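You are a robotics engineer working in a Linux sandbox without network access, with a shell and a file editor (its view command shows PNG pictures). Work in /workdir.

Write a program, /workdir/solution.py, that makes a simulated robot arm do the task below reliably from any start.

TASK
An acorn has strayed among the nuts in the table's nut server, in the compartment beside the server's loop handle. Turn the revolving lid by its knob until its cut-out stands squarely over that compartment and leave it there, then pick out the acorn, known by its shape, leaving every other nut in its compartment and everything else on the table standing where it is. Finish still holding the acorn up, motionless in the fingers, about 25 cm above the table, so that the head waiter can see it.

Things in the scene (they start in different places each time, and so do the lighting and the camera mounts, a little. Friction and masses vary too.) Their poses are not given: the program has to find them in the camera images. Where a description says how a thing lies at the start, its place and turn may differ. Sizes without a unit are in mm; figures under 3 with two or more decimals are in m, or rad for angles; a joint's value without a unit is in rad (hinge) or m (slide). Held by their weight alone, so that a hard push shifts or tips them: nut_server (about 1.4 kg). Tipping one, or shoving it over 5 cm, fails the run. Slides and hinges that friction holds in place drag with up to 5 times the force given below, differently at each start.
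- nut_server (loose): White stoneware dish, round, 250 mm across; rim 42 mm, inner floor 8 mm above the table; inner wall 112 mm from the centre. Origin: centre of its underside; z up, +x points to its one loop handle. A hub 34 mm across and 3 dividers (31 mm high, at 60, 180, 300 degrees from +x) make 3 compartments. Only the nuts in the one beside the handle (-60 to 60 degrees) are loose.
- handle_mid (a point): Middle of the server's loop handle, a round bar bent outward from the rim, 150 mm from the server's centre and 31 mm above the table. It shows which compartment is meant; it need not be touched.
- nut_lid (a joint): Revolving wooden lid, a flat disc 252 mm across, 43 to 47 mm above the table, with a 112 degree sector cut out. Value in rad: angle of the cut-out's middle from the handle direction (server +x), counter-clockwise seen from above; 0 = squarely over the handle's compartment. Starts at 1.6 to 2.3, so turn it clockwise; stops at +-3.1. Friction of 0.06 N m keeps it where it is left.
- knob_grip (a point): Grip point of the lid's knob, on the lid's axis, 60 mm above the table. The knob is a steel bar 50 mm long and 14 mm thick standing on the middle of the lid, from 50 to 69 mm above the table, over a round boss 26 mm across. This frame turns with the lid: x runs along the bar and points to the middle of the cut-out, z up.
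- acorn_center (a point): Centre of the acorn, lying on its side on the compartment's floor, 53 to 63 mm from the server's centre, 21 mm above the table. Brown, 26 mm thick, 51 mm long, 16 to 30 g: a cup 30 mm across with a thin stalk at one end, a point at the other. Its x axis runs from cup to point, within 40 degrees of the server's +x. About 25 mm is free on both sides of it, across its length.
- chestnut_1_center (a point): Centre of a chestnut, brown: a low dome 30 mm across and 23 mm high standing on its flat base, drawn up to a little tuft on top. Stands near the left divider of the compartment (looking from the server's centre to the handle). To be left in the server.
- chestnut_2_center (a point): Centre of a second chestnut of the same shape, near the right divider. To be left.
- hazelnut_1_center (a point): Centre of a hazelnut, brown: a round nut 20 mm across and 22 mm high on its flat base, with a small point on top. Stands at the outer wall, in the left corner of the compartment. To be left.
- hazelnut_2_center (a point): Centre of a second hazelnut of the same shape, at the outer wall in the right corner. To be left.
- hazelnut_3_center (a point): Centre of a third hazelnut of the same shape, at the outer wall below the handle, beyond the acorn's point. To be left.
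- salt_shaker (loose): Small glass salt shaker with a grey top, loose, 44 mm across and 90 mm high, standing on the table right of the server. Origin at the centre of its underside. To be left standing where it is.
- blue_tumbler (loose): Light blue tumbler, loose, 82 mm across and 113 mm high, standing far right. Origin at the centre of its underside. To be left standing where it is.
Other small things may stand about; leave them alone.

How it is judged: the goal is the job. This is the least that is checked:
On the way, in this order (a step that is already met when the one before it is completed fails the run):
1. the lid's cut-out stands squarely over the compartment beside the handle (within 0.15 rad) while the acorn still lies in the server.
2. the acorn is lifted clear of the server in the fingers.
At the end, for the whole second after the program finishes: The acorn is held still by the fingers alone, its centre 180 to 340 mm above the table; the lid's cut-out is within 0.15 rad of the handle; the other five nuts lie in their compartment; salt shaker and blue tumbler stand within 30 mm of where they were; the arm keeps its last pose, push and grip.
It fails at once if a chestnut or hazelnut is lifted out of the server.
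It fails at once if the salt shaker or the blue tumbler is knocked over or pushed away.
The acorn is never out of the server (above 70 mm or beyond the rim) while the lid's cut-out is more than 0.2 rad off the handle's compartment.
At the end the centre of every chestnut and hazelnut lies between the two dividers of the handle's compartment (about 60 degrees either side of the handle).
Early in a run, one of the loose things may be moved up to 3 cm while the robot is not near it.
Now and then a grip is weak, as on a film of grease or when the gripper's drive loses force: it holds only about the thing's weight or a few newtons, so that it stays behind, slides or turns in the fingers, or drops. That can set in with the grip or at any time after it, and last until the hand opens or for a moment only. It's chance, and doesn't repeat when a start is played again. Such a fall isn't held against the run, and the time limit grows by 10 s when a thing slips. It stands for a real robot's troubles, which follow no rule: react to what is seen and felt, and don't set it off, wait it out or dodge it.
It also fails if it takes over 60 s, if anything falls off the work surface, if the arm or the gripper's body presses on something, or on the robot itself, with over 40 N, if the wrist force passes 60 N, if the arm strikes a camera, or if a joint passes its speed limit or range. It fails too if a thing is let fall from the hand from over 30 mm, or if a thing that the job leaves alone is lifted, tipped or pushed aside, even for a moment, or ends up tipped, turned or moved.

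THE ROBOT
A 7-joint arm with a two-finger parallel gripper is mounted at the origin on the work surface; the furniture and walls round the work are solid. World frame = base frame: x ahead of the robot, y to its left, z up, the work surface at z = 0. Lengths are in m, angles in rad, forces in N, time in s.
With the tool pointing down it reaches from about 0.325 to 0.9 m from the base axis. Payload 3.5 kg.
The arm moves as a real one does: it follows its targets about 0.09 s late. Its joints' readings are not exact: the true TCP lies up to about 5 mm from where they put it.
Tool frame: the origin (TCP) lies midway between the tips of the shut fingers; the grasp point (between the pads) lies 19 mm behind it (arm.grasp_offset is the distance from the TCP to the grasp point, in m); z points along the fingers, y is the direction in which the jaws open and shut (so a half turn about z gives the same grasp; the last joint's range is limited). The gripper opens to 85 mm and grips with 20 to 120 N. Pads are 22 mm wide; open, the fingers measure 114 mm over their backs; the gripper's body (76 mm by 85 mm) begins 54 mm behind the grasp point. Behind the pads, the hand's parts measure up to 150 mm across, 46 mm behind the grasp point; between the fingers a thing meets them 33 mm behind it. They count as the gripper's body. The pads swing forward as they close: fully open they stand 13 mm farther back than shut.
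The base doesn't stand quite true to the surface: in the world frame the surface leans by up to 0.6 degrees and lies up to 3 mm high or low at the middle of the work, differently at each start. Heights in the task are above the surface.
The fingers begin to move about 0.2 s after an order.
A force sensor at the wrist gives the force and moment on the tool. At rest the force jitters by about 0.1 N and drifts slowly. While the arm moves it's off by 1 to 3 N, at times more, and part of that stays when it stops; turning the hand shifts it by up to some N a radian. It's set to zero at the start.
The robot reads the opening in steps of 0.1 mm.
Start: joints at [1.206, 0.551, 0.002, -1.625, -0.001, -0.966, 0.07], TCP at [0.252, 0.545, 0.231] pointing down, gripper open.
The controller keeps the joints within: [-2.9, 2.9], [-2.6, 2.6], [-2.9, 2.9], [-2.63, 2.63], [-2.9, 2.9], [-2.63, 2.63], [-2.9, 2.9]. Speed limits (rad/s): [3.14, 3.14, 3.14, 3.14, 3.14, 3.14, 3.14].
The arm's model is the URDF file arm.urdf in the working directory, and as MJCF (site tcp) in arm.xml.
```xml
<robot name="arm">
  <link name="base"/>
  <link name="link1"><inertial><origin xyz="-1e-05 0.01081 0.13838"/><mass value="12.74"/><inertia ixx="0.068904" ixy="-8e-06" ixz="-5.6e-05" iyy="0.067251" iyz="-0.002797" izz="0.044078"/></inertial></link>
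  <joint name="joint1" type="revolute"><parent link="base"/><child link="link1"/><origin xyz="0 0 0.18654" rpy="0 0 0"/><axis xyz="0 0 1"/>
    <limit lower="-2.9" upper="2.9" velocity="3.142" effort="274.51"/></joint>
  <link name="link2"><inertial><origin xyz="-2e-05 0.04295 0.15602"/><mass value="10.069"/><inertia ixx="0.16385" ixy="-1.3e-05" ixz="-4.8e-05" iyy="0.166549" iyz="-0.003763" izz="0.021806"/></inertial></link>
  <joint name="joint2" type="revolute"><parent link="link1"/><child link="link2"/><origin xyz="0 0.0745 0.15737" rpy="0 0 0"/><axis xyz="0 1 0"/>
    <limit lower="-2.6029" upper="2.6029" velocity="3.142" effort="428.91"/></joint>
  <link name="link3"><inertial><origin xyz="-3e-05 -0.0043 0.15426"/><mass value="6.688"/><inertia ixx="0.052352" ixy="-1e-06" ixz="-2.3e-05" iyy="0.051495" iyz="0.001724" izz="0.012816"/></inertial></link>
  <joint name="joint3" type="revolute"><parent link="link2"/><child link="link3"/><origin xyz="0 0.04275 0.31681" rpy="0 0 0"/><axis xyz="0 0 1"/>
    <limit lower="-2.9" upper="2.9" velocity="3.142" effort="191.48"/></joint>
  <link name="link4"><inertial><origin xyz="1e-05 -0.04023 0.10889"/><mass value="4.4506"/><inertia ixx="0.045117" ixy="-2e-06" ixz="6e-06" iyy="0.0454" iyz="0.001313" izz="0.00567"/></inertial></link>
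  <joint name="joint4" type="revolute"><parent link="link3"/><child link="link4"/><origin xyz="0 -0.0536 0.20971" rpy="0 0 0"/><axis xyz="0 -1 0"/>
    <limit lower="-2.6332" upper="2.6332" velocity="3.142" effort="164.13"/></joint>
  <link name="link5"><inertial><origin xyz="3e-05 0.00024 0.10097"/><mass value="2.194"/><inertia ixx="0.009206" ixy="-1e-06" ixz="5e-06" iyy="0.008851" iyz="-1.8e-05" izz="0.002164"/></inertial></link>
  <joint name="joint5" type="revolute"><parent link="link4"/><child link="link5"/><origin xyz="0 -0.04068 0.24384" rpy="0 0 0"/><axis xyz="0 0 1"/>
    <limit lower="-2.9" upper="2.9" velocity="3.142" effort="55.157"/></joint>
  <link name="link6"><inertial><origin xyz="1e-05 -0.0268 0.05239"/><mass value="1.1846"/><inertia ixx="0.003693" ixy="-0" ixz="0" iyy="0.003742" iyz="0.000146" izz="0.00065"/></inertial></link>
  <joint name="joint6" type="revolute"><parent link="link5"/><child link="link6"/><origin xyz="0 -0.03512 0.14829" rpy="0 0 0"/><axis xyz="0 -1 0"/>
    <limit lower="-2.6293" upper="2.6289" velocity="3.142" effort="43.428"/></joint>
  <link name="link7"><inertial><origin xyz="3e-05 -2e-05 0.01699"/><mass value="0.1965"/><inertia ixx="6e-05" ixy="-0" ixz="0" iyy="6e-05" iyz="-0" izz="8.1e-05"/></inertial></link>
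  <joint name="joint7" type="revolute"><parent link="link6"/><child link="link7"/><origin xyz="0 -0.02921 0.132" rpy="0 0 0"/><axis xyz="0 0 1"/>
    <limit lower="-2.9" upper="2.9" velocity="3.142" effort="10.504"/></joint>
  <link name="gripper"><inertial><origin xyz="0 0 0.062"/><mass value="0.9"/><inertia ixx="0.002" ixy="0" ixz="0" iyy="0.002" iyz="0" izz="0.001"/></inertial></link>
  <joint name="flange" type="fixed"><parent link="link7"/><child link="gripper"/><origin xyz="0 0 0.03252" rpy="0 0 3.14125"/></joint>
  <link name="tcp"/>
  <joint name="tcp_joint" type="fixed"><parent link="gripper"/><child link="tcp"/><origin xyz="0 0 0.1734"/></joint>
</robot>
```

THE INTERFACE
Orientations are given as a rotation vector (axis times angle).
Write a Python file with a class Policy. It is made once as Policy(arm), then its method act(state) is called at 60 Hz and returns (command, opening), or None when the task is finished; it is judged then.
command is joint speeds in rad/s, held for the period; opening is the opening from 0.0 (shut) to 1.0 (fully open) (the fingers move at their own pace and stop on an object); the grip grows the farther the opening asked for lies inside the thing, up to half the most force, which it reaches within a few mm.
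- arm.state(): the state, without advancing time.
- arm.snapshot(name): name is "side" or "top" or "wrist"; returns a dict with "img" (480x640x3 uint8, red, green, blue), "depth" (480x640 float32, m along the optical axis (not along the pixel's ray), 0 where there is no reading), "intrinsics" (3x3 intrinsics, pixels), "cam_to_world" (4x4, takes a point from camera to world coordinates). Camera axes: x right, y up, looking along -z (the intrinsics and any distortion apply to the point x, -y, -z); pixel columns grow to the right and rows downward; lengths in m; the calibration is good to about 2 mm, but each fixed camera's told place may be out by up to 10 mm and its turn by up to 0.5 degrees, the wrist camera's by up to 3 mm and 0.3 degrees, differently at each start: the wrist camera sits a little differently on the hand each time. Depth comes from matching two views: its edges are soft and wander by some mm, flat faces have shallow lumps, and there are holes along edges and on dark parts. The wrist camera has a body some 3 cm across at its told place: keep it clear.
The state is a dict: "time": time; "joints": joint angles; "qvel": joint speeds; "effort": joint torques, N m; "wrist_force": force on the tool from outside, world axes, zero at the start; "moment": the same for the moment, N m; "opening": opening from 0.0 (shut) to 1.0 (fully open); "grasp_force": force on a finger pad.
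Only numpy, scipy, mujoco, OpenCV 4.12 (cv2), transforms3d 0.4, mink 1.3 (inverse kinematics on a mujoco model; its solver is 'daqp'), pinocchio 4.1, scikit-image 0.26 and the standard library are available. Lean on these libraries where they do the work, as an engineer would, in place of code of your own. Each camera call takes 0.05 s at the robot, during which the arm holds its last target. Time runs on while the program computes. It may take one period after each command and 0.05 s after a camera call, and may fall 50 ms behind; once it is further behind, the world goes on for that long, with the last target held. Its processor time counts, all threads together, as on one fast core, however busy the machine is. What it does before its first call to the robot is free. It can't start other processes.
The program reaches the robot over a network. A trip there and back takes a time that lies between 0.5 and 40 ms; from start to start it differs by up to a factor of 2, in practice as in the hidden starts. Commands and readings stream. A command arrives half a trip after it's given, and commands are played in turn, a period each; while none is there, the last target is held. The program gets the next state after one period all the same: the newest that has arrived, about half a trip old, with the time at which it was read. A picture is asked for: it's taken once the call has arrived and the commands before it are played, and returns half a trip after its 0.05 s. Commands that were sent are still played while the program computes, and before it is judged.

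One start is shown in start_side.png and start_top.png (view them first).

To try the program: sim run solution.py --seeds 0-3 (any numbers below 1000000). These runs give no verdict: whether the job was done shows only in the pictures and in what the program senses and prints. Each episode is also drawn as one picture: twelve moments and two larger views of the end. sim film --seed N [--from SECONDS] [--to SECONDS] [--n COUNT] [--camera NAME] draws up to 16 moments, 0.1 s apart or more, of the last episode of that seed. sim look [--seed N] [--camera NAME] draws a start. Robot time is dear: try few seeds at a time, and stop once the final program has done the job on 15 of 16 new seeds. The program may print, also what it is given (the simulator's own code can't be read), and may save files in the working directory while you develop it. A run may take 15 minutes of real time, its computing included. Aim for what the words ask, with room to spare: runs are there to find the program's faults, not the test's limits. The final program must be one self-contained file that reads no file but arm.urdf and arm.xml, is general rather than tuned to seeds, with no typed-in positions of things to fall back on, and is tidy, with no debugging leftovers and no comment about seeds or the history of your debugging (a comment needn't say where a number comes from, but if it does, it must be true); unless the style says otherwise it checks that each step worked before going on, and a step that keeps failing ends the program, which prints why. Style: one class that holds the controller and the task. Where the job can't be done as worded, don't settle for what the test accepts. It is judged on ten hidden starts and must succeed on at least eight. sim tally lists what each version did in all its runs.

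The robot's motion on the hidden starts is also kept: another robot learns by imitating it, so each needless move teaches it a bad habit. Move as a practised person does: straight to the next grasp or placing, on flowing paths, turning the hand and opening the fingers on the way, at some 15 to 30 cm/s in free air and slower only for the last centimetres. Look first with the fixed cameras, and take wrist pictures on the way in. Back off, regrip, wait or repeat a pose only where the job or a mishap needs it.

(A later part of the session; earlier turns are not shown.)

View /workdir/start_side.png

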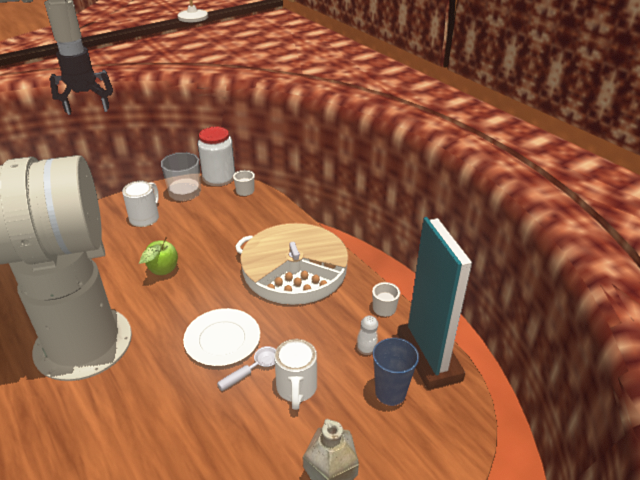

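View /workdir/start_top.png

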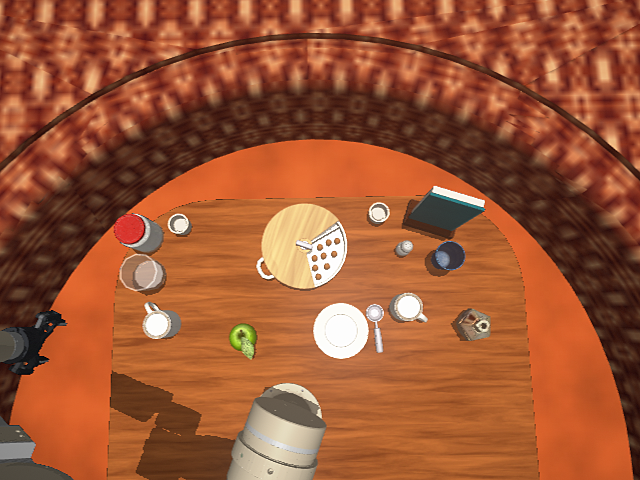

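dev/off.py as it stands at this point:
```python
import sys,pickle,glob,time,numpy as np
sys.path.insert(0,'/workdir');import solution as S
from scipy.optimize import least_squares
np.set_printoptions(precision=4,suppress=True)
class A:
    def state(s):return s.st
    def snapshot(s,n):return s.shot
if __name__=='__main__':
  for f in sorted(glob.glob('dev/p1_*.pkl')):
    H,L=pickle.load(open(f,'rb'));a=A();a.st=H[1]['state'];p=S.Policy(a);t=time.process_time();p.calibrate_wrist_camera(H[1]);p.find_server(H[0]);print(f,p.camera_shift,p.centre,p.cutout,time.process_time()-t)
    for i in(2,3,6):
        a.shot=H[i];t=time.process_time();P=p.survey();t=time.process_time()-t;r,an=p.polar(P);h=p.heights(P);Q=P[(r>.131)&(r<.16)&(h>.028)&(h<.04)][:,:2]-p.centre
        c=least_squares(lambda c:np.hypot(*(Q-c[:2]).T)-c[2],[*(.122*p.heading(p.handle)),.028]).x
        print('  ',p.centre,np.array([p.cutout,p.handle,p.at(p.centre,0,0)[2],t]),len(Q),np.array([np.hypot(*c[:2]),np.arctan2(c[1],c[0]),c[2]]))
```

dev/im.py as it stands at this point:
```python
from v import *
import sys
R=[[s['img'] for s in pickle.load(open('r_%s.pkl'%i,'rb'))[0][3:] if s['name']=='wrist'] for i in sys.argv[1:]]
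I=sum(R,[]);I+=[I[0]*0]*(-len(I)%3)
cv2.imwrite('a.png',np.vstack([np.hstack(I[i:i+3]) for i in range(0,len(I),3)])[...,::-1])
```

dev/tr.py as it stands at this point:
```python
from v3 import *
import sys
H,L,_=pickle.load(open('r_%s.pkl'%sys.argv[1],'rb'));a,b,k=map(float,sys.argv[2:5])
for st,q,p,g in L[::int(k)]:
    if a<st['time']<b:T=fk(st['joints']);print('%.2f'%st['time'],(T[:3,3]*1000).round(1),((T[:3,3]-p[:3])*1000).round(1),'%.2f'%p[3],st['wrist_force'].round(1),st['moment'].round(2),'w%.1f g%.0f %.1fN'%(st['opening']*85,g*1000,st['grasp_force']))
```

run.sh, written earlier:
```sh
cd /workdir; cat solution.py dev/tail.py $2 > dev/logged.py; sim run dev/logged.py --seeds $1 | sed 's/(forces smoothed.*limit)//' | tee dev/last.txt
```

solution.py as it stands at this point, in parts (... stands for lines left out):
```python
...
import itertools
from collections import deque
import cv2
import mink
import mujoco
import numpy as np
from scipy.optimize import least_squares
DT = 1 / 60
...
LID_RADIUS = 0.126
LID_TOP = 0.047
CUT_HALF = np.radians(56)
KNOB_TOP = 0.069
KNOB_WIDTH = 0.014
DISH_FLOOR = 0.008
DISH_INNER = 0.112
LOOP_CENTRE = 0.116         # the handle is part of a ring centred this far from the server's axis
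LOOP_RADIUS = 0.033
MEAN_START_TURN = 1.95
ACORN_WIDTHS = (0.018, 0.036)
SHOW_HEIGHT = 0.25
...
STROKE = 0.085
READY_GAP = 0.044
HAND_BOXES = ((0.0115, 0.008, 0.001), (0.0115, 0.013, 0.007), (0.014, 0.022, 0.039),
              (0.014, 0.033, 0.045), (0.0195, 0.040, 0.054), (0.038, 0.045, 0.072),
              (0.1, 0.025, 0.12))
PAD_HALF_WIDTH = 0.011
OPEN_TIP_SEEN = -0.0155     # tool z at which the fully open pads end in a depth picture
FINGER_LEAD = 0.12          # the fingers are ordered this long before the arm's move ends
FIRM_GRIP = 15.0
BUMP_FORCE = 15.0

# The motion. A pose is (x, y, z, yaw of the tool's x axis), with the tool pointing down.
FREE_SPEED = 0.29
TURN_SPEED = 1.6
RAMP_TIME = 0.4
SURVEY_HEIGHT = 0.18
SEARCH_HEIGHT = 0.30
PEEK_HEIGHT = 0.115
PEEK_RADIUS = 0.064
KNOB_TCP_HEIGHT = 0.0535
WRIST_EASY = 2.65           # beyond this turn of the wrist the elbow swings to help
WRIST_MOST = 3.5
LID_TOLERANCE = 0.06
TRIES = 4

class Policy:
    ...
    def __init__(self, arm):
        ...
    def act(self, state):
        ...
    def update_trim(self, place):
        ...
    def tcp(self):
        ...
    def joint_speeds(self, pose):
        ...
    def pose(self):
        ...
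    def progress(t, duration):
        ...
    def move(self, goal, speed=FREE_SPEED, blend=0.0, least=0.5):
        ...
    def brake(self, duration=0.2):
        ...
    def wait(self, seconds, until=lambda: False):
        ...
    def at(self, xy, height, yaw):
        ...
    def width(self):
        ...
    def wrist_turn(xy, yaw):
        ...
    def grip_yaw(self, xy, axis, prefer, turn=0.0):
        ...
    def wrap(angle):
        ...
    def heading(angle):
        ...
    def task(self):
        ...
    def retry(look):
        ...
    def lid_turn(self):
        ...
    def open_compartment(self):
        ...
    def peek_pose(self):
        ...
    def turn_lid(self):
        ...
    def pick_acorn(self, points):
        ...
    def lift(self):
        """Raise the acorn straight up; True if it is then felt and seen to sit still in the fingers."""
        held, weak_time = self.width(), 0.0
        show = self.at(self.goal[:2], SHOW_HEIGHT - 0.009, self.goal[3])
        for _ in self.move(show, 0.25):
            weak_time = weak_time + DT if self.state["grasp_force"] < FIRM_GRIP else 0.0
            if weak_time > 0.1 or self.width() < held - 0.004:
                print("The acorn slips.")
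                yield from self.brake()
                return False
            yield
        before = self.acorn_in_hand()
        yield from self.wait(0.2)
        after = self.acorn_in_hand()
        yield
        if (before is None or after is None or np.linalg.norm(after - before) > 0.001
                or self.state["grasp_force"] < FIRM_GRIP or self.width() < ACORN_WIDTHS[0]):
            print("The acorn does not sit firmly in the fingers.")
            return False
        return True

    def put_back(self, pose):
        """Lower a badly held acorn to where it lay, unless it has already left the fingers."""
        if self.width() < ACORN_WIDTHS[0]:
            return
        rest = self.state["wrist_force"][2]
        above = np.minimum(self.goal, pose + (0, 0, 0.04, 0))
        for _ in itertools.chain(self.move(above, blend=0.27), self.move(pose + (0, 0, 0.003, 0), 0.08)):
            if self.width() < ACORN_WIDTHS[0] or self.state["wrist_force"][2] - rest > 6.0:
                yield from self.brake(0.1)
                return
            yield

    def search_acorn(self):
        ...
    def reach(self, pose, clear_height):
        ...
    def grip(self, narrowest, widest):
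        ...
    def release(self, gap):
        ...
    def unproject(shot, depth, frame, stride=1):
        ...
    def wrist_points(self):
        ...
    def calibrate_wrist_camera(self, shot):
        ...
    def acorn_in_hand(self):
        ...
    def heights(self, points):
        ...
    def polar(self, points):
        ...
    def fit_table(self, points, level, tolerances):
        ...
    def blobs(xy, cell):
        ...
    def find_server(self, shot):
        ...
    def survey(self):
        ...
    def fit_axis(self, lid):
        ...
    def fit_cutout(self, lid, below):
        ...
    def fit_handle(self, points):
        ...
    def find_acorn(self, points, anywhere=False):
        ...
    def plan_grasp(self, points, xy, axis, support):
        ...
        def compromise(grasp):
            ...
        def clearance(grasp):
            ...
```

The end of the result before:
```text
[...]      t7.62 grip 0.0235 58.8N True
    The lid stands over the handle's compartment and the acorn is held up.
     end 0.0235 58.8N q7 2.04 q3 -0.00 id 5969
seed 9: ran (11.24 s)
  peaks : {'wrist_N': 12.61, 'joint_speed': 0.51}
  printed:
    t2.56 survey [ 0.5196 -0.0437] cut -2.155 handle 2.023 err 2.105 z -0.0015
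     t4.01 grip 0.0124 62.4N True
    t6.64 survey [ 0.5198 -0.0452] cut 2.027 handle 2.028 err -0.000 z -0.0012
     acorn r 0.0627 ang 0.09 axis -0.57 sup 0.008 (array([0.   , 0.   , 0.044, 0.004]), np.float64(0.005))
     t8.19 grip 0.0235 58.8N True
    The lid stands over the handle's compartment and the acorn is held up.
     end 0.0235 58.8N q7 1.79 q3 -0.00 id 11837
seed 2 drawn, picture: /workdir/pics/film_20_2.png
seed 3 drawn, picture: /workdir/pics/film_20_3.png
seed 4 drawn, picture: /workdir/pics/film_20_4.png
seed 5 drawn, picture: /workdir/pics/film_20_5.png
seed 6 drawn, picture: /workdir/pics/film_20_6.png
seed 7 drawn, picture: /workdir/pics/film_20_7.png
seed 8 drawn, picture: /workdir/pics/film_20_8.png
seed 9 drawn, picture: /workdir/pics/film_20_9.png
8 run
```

```bash
cd /workdir; cat > dev/off3.py <<'E'
from off import *
for i in sys.argv[1:] or [f[6:-4] for f in glob.glob('dev/r_*.pkl')]:
    H,L,st=pickle.load(open('dev/r_%s.pkl'%i,'rb'));a=A();a.st=st;p=S.Policy(a);p.calibrate_wrist_camera(H[0]);o=[]
    for h in H:
        if h['name']=='wrist' and h['state']['opening']<.4:a.shot=h;r=p.acorn_in_hand();o.append(None if r is None else (r*1000).round(1).tolist())
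    print(i,o)
E
python3 dev/off3.py; cd dev; python3 im.py 34674; python3 tr.py 34674 7.2 12.3 8;  python3 tr.py 5969 2.8 6 8
```

View /workdir/dev/a.png

```text
34674 [[5.1, -0.1, -17.8], [5.2, -0.0, -16.0], [5.0, -0.1, -18.2], [4.9, -0.0, -17.9], [4.9, 0.0, -18.1]]
11837 [[5.0, -0.0, -17.7], [5.2, -0.0, -17.7], [5.0, -0.0, -17.8]]
5969 [[6.1, 0.0, -17.6], [6.2, 0.1, -17.5], [6.2, 0.0, -17.5]]
2625 [[6.9, -0.0, -17.3], [6.9, 0.0, -17.2], [7.0, 0.0, -17.2]]
11004 [[5.8, -0.0, -17.8], [5.9, -0.0, -17.7], [5.7, -0.0, -17.6]]
18317 [[5.2, -0.1, -17.6], [4.9, -0.1, -17.5], [5.2, -0.1, -17.5]]
34968 [[3.5, 0.1, -17.3]]
14466 [[5.0, 0.0, -17.6], [4.8, -0.0, -17.6], [5.2, 0.0, -17.7]]
17618 [[5.8, -0.1, -17.4], [5.7, -0.1, -17.3], [5.7, -0.0, -17.2]]
29090 [[5.5, -0.1, -17.3]]
7.28 [554.4  46.6  40. ] [ 1.6  0.3 12.5] -1.83 [1.1 0.7 0.7] [ 0.02 -0.03 -0.01] w44.0 g44 0.0N
7.41 [552.9  46.8  23.7] [0.1 0.5 7.4] -1.83 [ 0.7  0.5 -0.8] [ 0.01  0.   -0.01] w44.0 g44 0.0N
7.54 [552.   46.8  13.7] [-0.8  0.5  0.9] -1.83 [ 0.8  0.7 -0.5] [ 0.01 -0.01 -0.01] w44.0 g0 0.0N
7.67 [552.5  46.6  12.4] [-0.3  0.3 -0.3] -1.83 [ 0.7  0.7 -0.2] [ 0.    0.   -0.01] w44.0 g0 0.0N
7.81 [553.5  46.5  13.1] [0.7 0.2 0.4] -1.83 [ 1.1  0.6 -0.4] [ 0.01 -0.02 -0.02] w28.3 g0 0.0N
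7.94 [553.8  46.5  13.5] [1.  0.1 0.6] -1.83 [0.4 1.2 2.7] [ 0.05  0.09 -0.01] w23.6 g0 59.0N
8.07 [553.7  46.5  13.6] [ 0.9  0.1 -6.3] -1.83 [ 1.3  0.8 -0.7] [ 0.01 -0.05 -0.01] w23.6 g0 58.8N
8.21 [550.9  46.2  21.9] [ -1.9  -0.2 -20.7] -1.83 [ 0.9  0.3 -1.7] [ 0.01  0.02 -0.02] w23.6 g0 58.8N
8.34 [551.1  46.   48.9] [ -1.7  -0.3 -26.3] -1.83 [ 0.4  1.1 -0.7] [ 0.01  0.   -0.01] w23.6 g0 58.8N
8.47 [553.2  46.3  83.9] [  0.4  -0.  -24.6] -1.83 [ 0.3  1.  -0.1] [ 0.   -0.01 -0.01] w23.6 g0 58.8N
8.61 [552.7  46.2 117.7] [ -0.1  -0.1 -24.2] -1.83 [ 0.5 -0.  -0.8] [-0.    0.   -0.01] w23.6 g0 58.8N
8.74 [552.   46.  151.1] [ -0.8  -0.3 -24.1] -1.83 [ 0.5  0.8 -1. ] [ 0.01  0.01 -0.  ] w23.6 g0 58.8N
8.88 [551.8  46.  184.5] [ -1.   -0.4 -23.6] -1.83 [ 0.7  0.7 -0.2] [ 0.02 -0.   -0.02] w23.6 g0 58.8N
9.01 [552.2  46.  217. ] [ -0.5  -0.3 -15.7] -1.83 [0.5 0.4 0.2] [ 0.01  0.02 -0.01] w23.6 g0 58.8N
9.14 [553.2  46.  239.2] [ 0.4 -0.3 -2.1] -1.83 [1.1 0.2 1.7] [ 0.02 -0.   -0.01] w23.6 g0 58.8N
9.32 [552.   45.8 242.1] [-0.8 -0.5  0.4] -1.83 [ 0.4  0.5 -0.4] [ 0.    0.01 -0.02] w23.5 g0 64.6N
9.46 [552.   46.4 240.5] [-0.7  0.1 -1.2] -1.83 [ 0.6  0.5 -0.1] [ 0.01  0.   -0.01] w23.5 g0 58.9N
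9.64 [553.1  46.8 241.1] [0.3 0.5 1.7] -1.83 [0.9 0.4 0.1] [ 0.   -0.01 -0.02] w23.5 g0 58.9N
9.78 [554.7  47.  238.7] [ 2.   0.7 16.2] -1.83 [1.  0.6 1.7] [ 0.02 -0.03 -0.01] w23.5 g0 58.9N
9.91 [554.4  47.  217.5] [ 1.6  0.6 29. ] -1.83 [-0.1  0.5  1.1] [ 0.01 -0.   -0.01] w23.5 g0 58.9N
10.04 [552.9  46.8 180.4] [ 0.1  0.5 30.5] -1.83 [-0.7  0.1 -1. ] [ 0.02  0.01 -0.01] w23.5 g0 58.9N
10.18 [552.5  46.9 140.5] [-0.3  0.5 29.3] -1.83 [0.4 0.5 0.2] [ 0.02  0.   -0.01] w23.5 g0 58.9N
10.31 [553.1  46.9 101.6] [ 0.3  0.6 25.8] -1.83 [ 1.   0.4 -0.7] [ 0.01 -0.02 -0.02] w23.5 g0 58.9N
10.44 [551.9  46.7  67.2] [-0.9  0.4 11.9] -1.83 [ 0.6  1.  -1.6] [ 0.01 -0.01 -0.01] w23.5 g0 58.9N
10.57 [552.   46.5  49.7] [-0.8  0.1  3.3] -1.83 [ 0.5  0.6 -1.4] [ 0.02  0.   -0.01] w23.5 g0 58.9N
10.71 [555.2  46.6  45. ] [2.4 0.2 8.2] -1.83 [0.8 0.6 0.1] [ 0.02 -0.01 -0.01] w23.5 g0 58.9N
10.84 [554.6  46.4  35.6] [1.8 0.  9.4] -1.83 [ 0.6  0.3 -0.1] [ 0.01  0.   -0.  ] w23.5 g0 58.9N
10.97 [552.3  46.   24. ] [-0.4 -0.4  5.6] -1.83 [ 0.9  1.  -0.2] [ 0.01  0.01 -0.01] w23.5 g0 58.9N
11.11 [552.   45.7  16.9] [-0.8 -0.6  1. ] -1.83 [ 0.6  0.6 -0.6] [ 0.01 -0.02 -0.02] w23.5 g0 58.9N
11.24 [552.   45.5  15.6] [-0.8 -0.8 -0.1] -1.83 [ 0.1  0.8 -0.2] [ 0.01  0.02 -0.01] w23.5 g44 58.9N
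11.38 [553.2  45.6  15.9] [ 0.4 -0.8  0.2] -1.83 [ 0.3  0.9 -0.1] [ 0.02 -0.   -0.02] w23.5 g44 58.9N
11.51 [553.3  46.2  15.9] [ 0.5 -0.2 -0. ] -1.83 [0.7 0.9 0. ] [ 0.02 -0.   -0.01] w39.2 g44 0.0N
11.64 [553.1  46.6  16.6] [ 0.3  0.3 -9.8] -1.83 [ 1.3  0.7 -1.3] [ 0.02 -0.03 -0.01] w44.0 g44 0.0N
11.78 [550.6  46.2  30.3] [ -2.2  -0.1 -27.3] -1.83 [ 0.9  0.7 -2.1] [ 0.01 -0.01 -0.01] w44.0 g44 0.0N
11.91 [551.5  46.2  66.1] [ -1.2  -0.1 -27.9] -1.83 [-0.3  0.1  0.1] [ 0.01 -0.   -0.01] w44.0 g44 0.0N
12.04 [555.   46.4 103.5] [  1.4  -0.2 -10. ] -1.86 [ 0.8 -0.1  1.2] [ 0.   -0.01 -0.01] w44.0 g44 0.0N
12.18 [556.   46.8 119.4] [-1.5 -1.   3.7] -2.03 [0.3 0.8 1.2] [ 0.    0.01 -0.01] w44.0 g44 0.0N
2.83 [484.8 133.9  64. ] [0.2 0.2 6.2] 1.10 [ 0.3  0.2 -0.1] [ 0.    0.01 -0.01] w44.0 g44 0.0N
2.96 [485.4 134.2  54.7] [0.8 0.4 2. ] 1.10 [ 0.2  0.3 -0.8] [ 0. -0. -0.] w44.0 g0 0.0N
3.09 [484.7 133.9  51.1] [ 0.1  0.2 -1.3] 1.10 [-0.   0.1 -0.2] [-0.01  0.02 -0.  ] w44.0 g0 0.0N
3.23 [485.1 134.   51.4] [ 0.4  0.3 -1.1] 1.10 [0.  0.3 0. ] [-0.    0.03 -0.01] w30.7 g0 0.0N
3.36 [484.  134.5  51.6] [-0.7  0.8 -0.8] 1.10 [-5.8  3.1 -0.1] [0.61 1.28 0.11] w12.5 g0 58.0N
3.49 [484.1 134.5  51.6] [-0.5  0.8 -0.8] 1.10 [-1.7  1.  -0.1] [0.11 0.39 0.12] w12.4 g0 60.5N
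3.62 [484.1 134.5  51.6] [-0.5  0.8 -0.8] 1.02 [-1.7  3.6 -4. ] [0.59 0.38 0.15] w12.4 g0 60.0N
3.76 [484.2 134.5  51.6] [-0.4  0.8 -0.8] 0.84 [-0.6  2.  -4.7] [0.35 0.23 0.18] w12.4 g0 59.9N
3.89 [484.3 134.4  51.6] [-0.4  0.7 -0.8] 0.62 [-0.2  1.5 -4.5] [0.2  0.19 0.17] w12.4 g0 59.9N
4.03 [484.4 134.3  51.6] [-0.3  0.6 -0.8] 0.41 [-1.4  2.  -0.9] [0.14 0.27 0.19] w12.4 g0 60.4N
4.16 [484.4 134.2  51.6] [-0.2  0.5 -0.8] 0.20 [-1.   0.6 -1.7] [-0.03  0.19  0.18] w12.4 g0 60.3N
4.29 [484.5 134.1  51.6] [-0.2  0.4 -0.8] -0.02 [-0.1 -0.4 -2.2] [-0.2   0.12  0.18] w12.4 g0 60.3N
4.42 [484.5 134.   51.6] [-0.2  0.2 -0.8] -0.23 [-0.1 -0.8 -2.3] [-0.36  0.07  0.18] w12.4 g0 60.2N
4.56 [484.5 133.8  51.6] [-0.2  0.1 -0.8] -0.44 [ 0.1 -0.7 -2.1] [-0.5   0.06  0.19] w12.4 g0 60.2N
4.69 [484.4 133.7  51.6] [-0.2 -0.  -0.8] -0.66 [ 0.3 -1.5 -2. ] [-0.63  0.07  0.18] w12.4 g0 60.2N
4.83 [484.3 133.6  51.6] [-0.3 -0.1 -0.8] -0.87 [ 0.2 -2.  -1.7] [-0.74  0.11  0.2 ] w12.4 g0 60.3N
4.96 [484.2 133.5  51.6] [-0.4 -0.2 -0.8] -1.04 [-1.2 -1.9 -1.5] [-0.8   0.17  0.19] w12.4 g0 60.3N
5.09 [484.2 133.5  51.6] [-0.5 -0.3 -0.8] -1.10 [-0.6 -2.6 -1.1] [-0.8   0.16  0.14] w12.4 g0 60.4N
5.22 [484.1 133.4  51.6] [-0.5 -0.3 -0.8] -1.10 [ 0.  -2.1 -0.5] [-0.76  0.16  0.14] w12.4 g44 60.4N
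5.36 [484.1 133.6  51.5] [-0.5 -0.2 -1. ] -1.10 [ 0.1 -0.9 -7.8] [-0.27  0.03  0.07] w13.9 g44 8.1N
5.49 [484.9 134.1  51.3] [ 0.2  0.4 -1.1] -1.10 [-0.4  1.2 -0. ] [-0.02  0.07 -0.  ] w33.1 g44 0.0N
5.62 [484.8 134.3  51.3] [ 1.9 -2.8 -4.8] -1.10 [ 0.5  1.7 -0.4] [0.01 0.   0.  ] w44.0 g44 0.0N
5.76 [480.7 137.8  56.4] [  5.1 -13.9 -15.4] -1.10 [ 0.5  0.  -1.2] [-0.08 -0.02 -0.01] w44.0 g44 0.0N
5.89 [472.3 156.1  75.9] [  7.4 -16.8 -18.5] -1.10 [ 0.1  1.2 -0.5] [-0.04  0.   -0.01] w44.0 g44 0.0N
```

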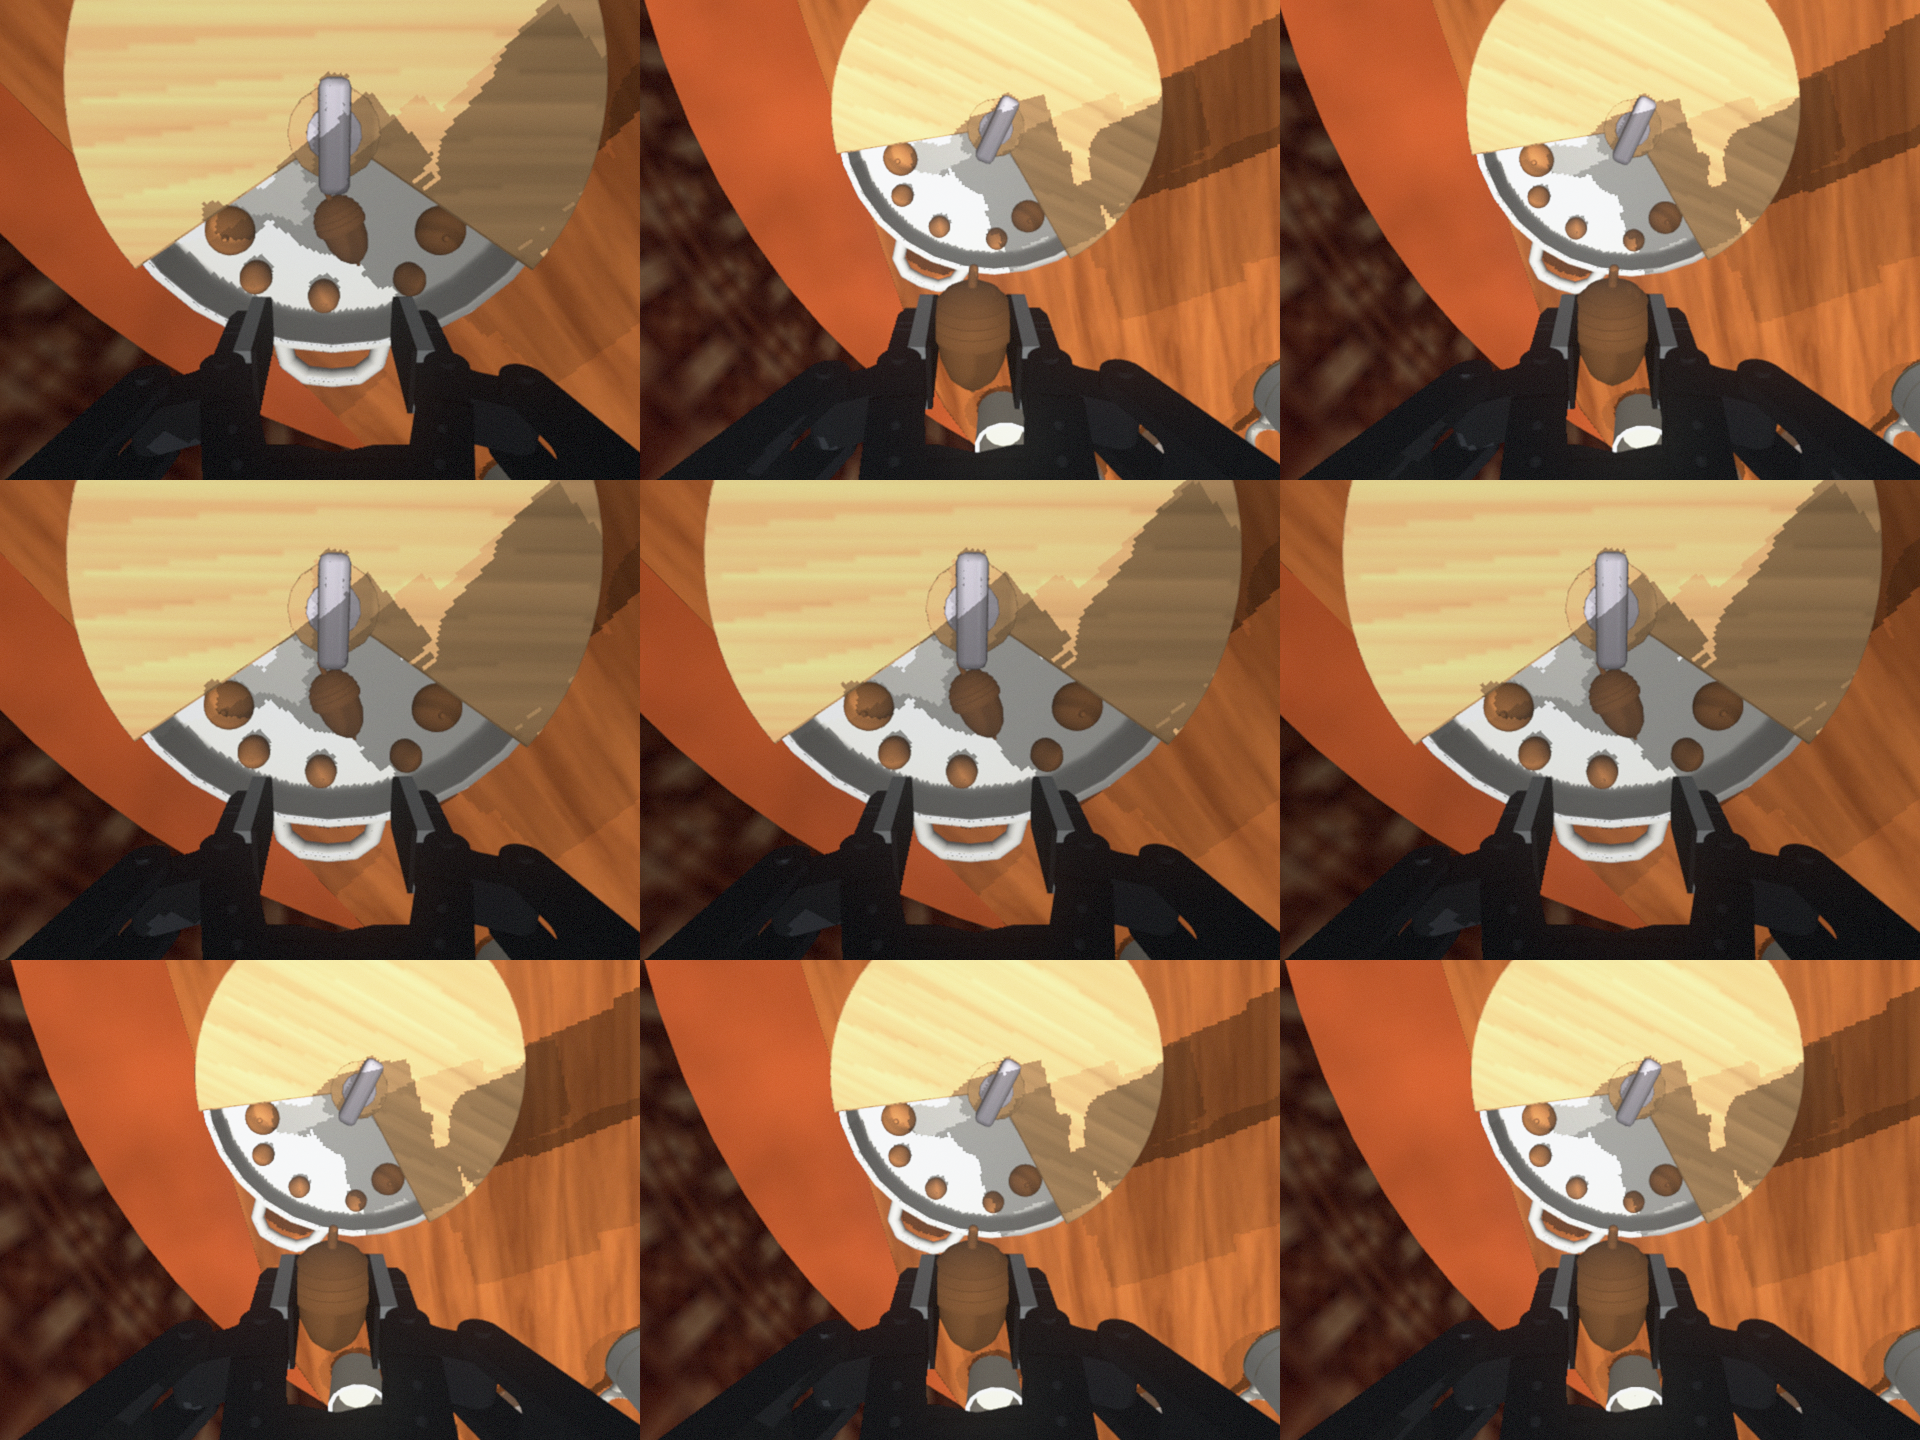

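```bash
cd /workdir; cat dev/ed.py - > dev/e2.py <<'E'
between("        before = self.acorn_in_hand()","    def put_back",'''        before = self.acorn_in_hand()
        for _ in range(2):
            yield from self.wait(0.2)
            after = self.acorn_in_hand()
            yield
            if (before is None or after is None or after[2] > SEATED_SEEN
                    or self.state["grasp_force"] < FIRM_GRIP or self.width() < ACORN_WIDTHS[0]):
                break
            if np.linalg.norm(after - before) < 0.001:
                return True
            before = after
        print("The acorn does not sit firmly in the fingers.")
        return False

''')
rep("FINGER_LEAD =","SEATED_SEEN = -0.009        # tool z of the acorn's visible side beyond which it is leaving the pads\nFINGER_LEAD =")
rep("PEEK_RADIUS = 0.064","PEEK_RADIUS = 0.068")
open('solution.py','w').write(s)
E
python3 dev/e2.py
cat > dev/inj1.py <<'E'

_L=Policy
class Policy(_L):
    "knob let go in mid-turn, acorn dropped on the way up"
    k=None;d=None
    def act(s,st):
        r=super().act(st)
        if r is None:return r
        u=(abs(s.centre[1])*1e3//3%4)/3
        if s.k is None and s.free_force is not None and st['grasp_force']>30:s.k=s.clock+.8
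        if s.k and s.k<s.clock<s.k+.5:return r[0],max(r[1],.3)
        if s.d is None and s.free_force is None and st['grasp_force']>30 and s.width()>.02 and s.pose()[2]>.02+u*.17:s.d=s.clock;print('DROP',s.pose()[2])
        if s.d and s.clock<s.d+.15:return r[0],.4
        return r
E
bash dev/run.sh 10-14 dev/inj1.py
```

```text
seed 10: ran (17.16 s)
  peaks : {'wrist_N': 8.76, 'joint_speed': 0.57}
  printed:
    t2.63 survey [ 0.5233 -0.0606] cut 2.956 handle 0.987 err 1.969 z 0.0004
     t4.04 grip 0.0125 60.2N True
    The knob slips or binds in the fingers.
    t5.96 survey [ 0.5226 -0.0617] cut 1.844 handle 0.967 err 0.876 z 0.0001
    The lid is still 0.88 rad off.
     t7.36 grip 0.0124 61.2N True
    t9.21 survey [ 0.5225 -0.0612] cut 0.971 handle 0.987 err -0.017 z 0.0001
     acorn r 0.0549 ang 0.08 axis -0.07 sup 0.008 (array([0.   , 0.   , 0.044, 0.004]), np.float64(0.005))
     t10.69 grip 0.0236 58.8N True
    DROP 0.021234203485524794
    The acorn slips.
    t12.32 survey [ 0.5224 -0.0613] cut 0.970 handle 0.987 err -0.018 z 0.0001
     acorn r 0.0550 ang 0.10 axis 0.03 sup 0.008 (array([0.   , 0.   , 0.044, 0.004]), np.float64(0.0044))
     t14.12 grip 0.0236 58.9N True
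    The lid stands over the handle's compartment and the acorn is held up.
     end 0.0236 58.8N q7 2.18 q3 -0.00 id 24767
seed 11: ran (18.32 s)
  peaks : {'wrist_N': 12.59, 'joint_speed': 0.57}
  printed:
    t2.13 survey [0.445  0.0576] cut 2.497 handle 0.783 err 1.714 z -0.0045
     t3.59 grip 0.0124 61.4N True
    The knob slips or binds in the fingers.
    t5.49 survey [0.4444 0.058 ] cut 1.417 handle 0.773 err 0.644 z -0.0049
    The lid is still 0.64 rad off.
     t6.89 grip 0.0124 61.9N True
    t8.59 survey [0.4445 0.0584] cut 0.775 handle 0.788 err -0.013 z -0.0052
     acorn r 0.0626 ang -0.10 axis 0.52 sup 0.008 (array([0.   , 0.   , 0.04 , 0.004]), np.float64(0.005))
     t10.07 grip 0.0236 59.3N True
    DROP 0.19056878383356798
    The acorn slips.
    t12.79 survey [0.4446 0.0587] cut 0.777 handle 0.783 err -0.006 z -0.0052
     acorn r 0.0703 ang 0.44 axis 1.49 sup 0.008 (array([0.   , 0.004, 0.044, 0.004]), np.float64(0.0004))
     t15.27 grip 0.0233 58.8N True
    The lid stands over the handle's compartment and the acorn is held up.
     end 0.0233 58.7N q7 1.21 q3 -0.00 id 95810
seed 12: stopped at 14.37 s: the force at the wrist passed 60 N (14.37 s)
  peaks : {'wrist_N': 67.07, 'joint_speed': 0.54}
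  printed:
    t1.87 survey [0.4723 0.1529] cut 2.882 handle 1.035 err 1.847 z -0.0010
     t3.29 grip 0.0125 60.9N True
    The knob slips or binds in the fingers.
    t5.19 survey [0.4714 0.1519] cut 1.791 handle 1.005 err 0.786 z -0.0012
    The lid is still 0.79 rad off.
     t6.58 grip 0.0124 61.8N True
    t8.36 survey [0.4714 0.1529] cut 1.005 handle 1.035 err -0.030 z -0.0014
     acorn r 0.0554 ang -0.01 axis 0.43 sup 0.008 (array([0.   , 0.   , 0.044, 0.004]), np.float64(0.0036))
     t9.84 grip 0.0236 59.1N True
    DROP 0.13585648548020257
    The acorn slips.
    t12.29 survey [0.4711 0.1518] cut 1.006 handle 1.040 err -0.033 z -0.0014
     acorn r 0.0989 ang 0.30 axis -1.32 sup 0.008 (array([ 0.   , -0.004,  0.044,  0.004]), np.float64(-0.0046))
    The hand met something on its way down.
seed 13: stopped at 14.06 s: the force at the wrist passed 60 N (14.06 s)
  peaks : {'wrist_N': 64.11, 'joint_speed': 0.58}
  printed:
    t2.23 survey [0.5206 0.069 ] cut 2.832 handle 1.173 err 1.659 z -0.0000
     t3.73 grip 0.0124 61.7N True
    The knob slips or binds in the fingers.
    t5.62 survey [0.5189 0.0685] cut 1.747 handle 1.163 err 0.584 z -0.0002
    The lid is still 0.58 rad off.
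     t7.03 grip 0.0124 61.1N True
    t8.66 survey [0.5185 0.069 ] cut 1.169 handle 1.168 err 0.000 z -0.0002
     acorn r 0.0624 ang -0.01 axis 0.53 sup 0.008 (array([0.   , 0.   , 0.044, 0.004]), np.float64(0.005))
     t10.17 grip 0.0236 59.5N True
    DROP 0.19103475520098115
    The acorn slips.
    t12.87 survey [0.5186 0.0692] cut 1.169 handle 1.173 err -0.005 z -0.0002
     acorn r 0.0960 ang 0.26 axis 0.10 sup 0.008 (array([-0.5  ,  0.   ,  0.044,  0.004]), np.float64(-0.0052))
    The hand met something on its way down.
seed 14: ran (7.42 s)
  peaks : {'wrist_N': 8.84, 'joint_speed': 0.54}
  printed:
    t2.48 survey [ 0.5166 -0.0289] cut -2.073 handle 2.156 err 2.055 z -0.0007
     t3.89 grip 0.0124 60.9N True
    The knob slips or binds in the fingers.
    Stopped: the wrist camera does not show the server's handle
     end 0.0440 0.0N q7 0.42 q3 -0.00 id 95234
seed 10 drawn, picture: /workdir/pics/film_25_10.png
seed 11 drawn, picture: /workdir/pics/film_25_11.png
seed 12 drawn, picture: /workdir/pics/film_25_12.png
seed 13 drawn, picture: /workdir/pics/film_25_13.png
seed 14 drawn, picture: /workdir/pics/film_25_14.png
5 run
```

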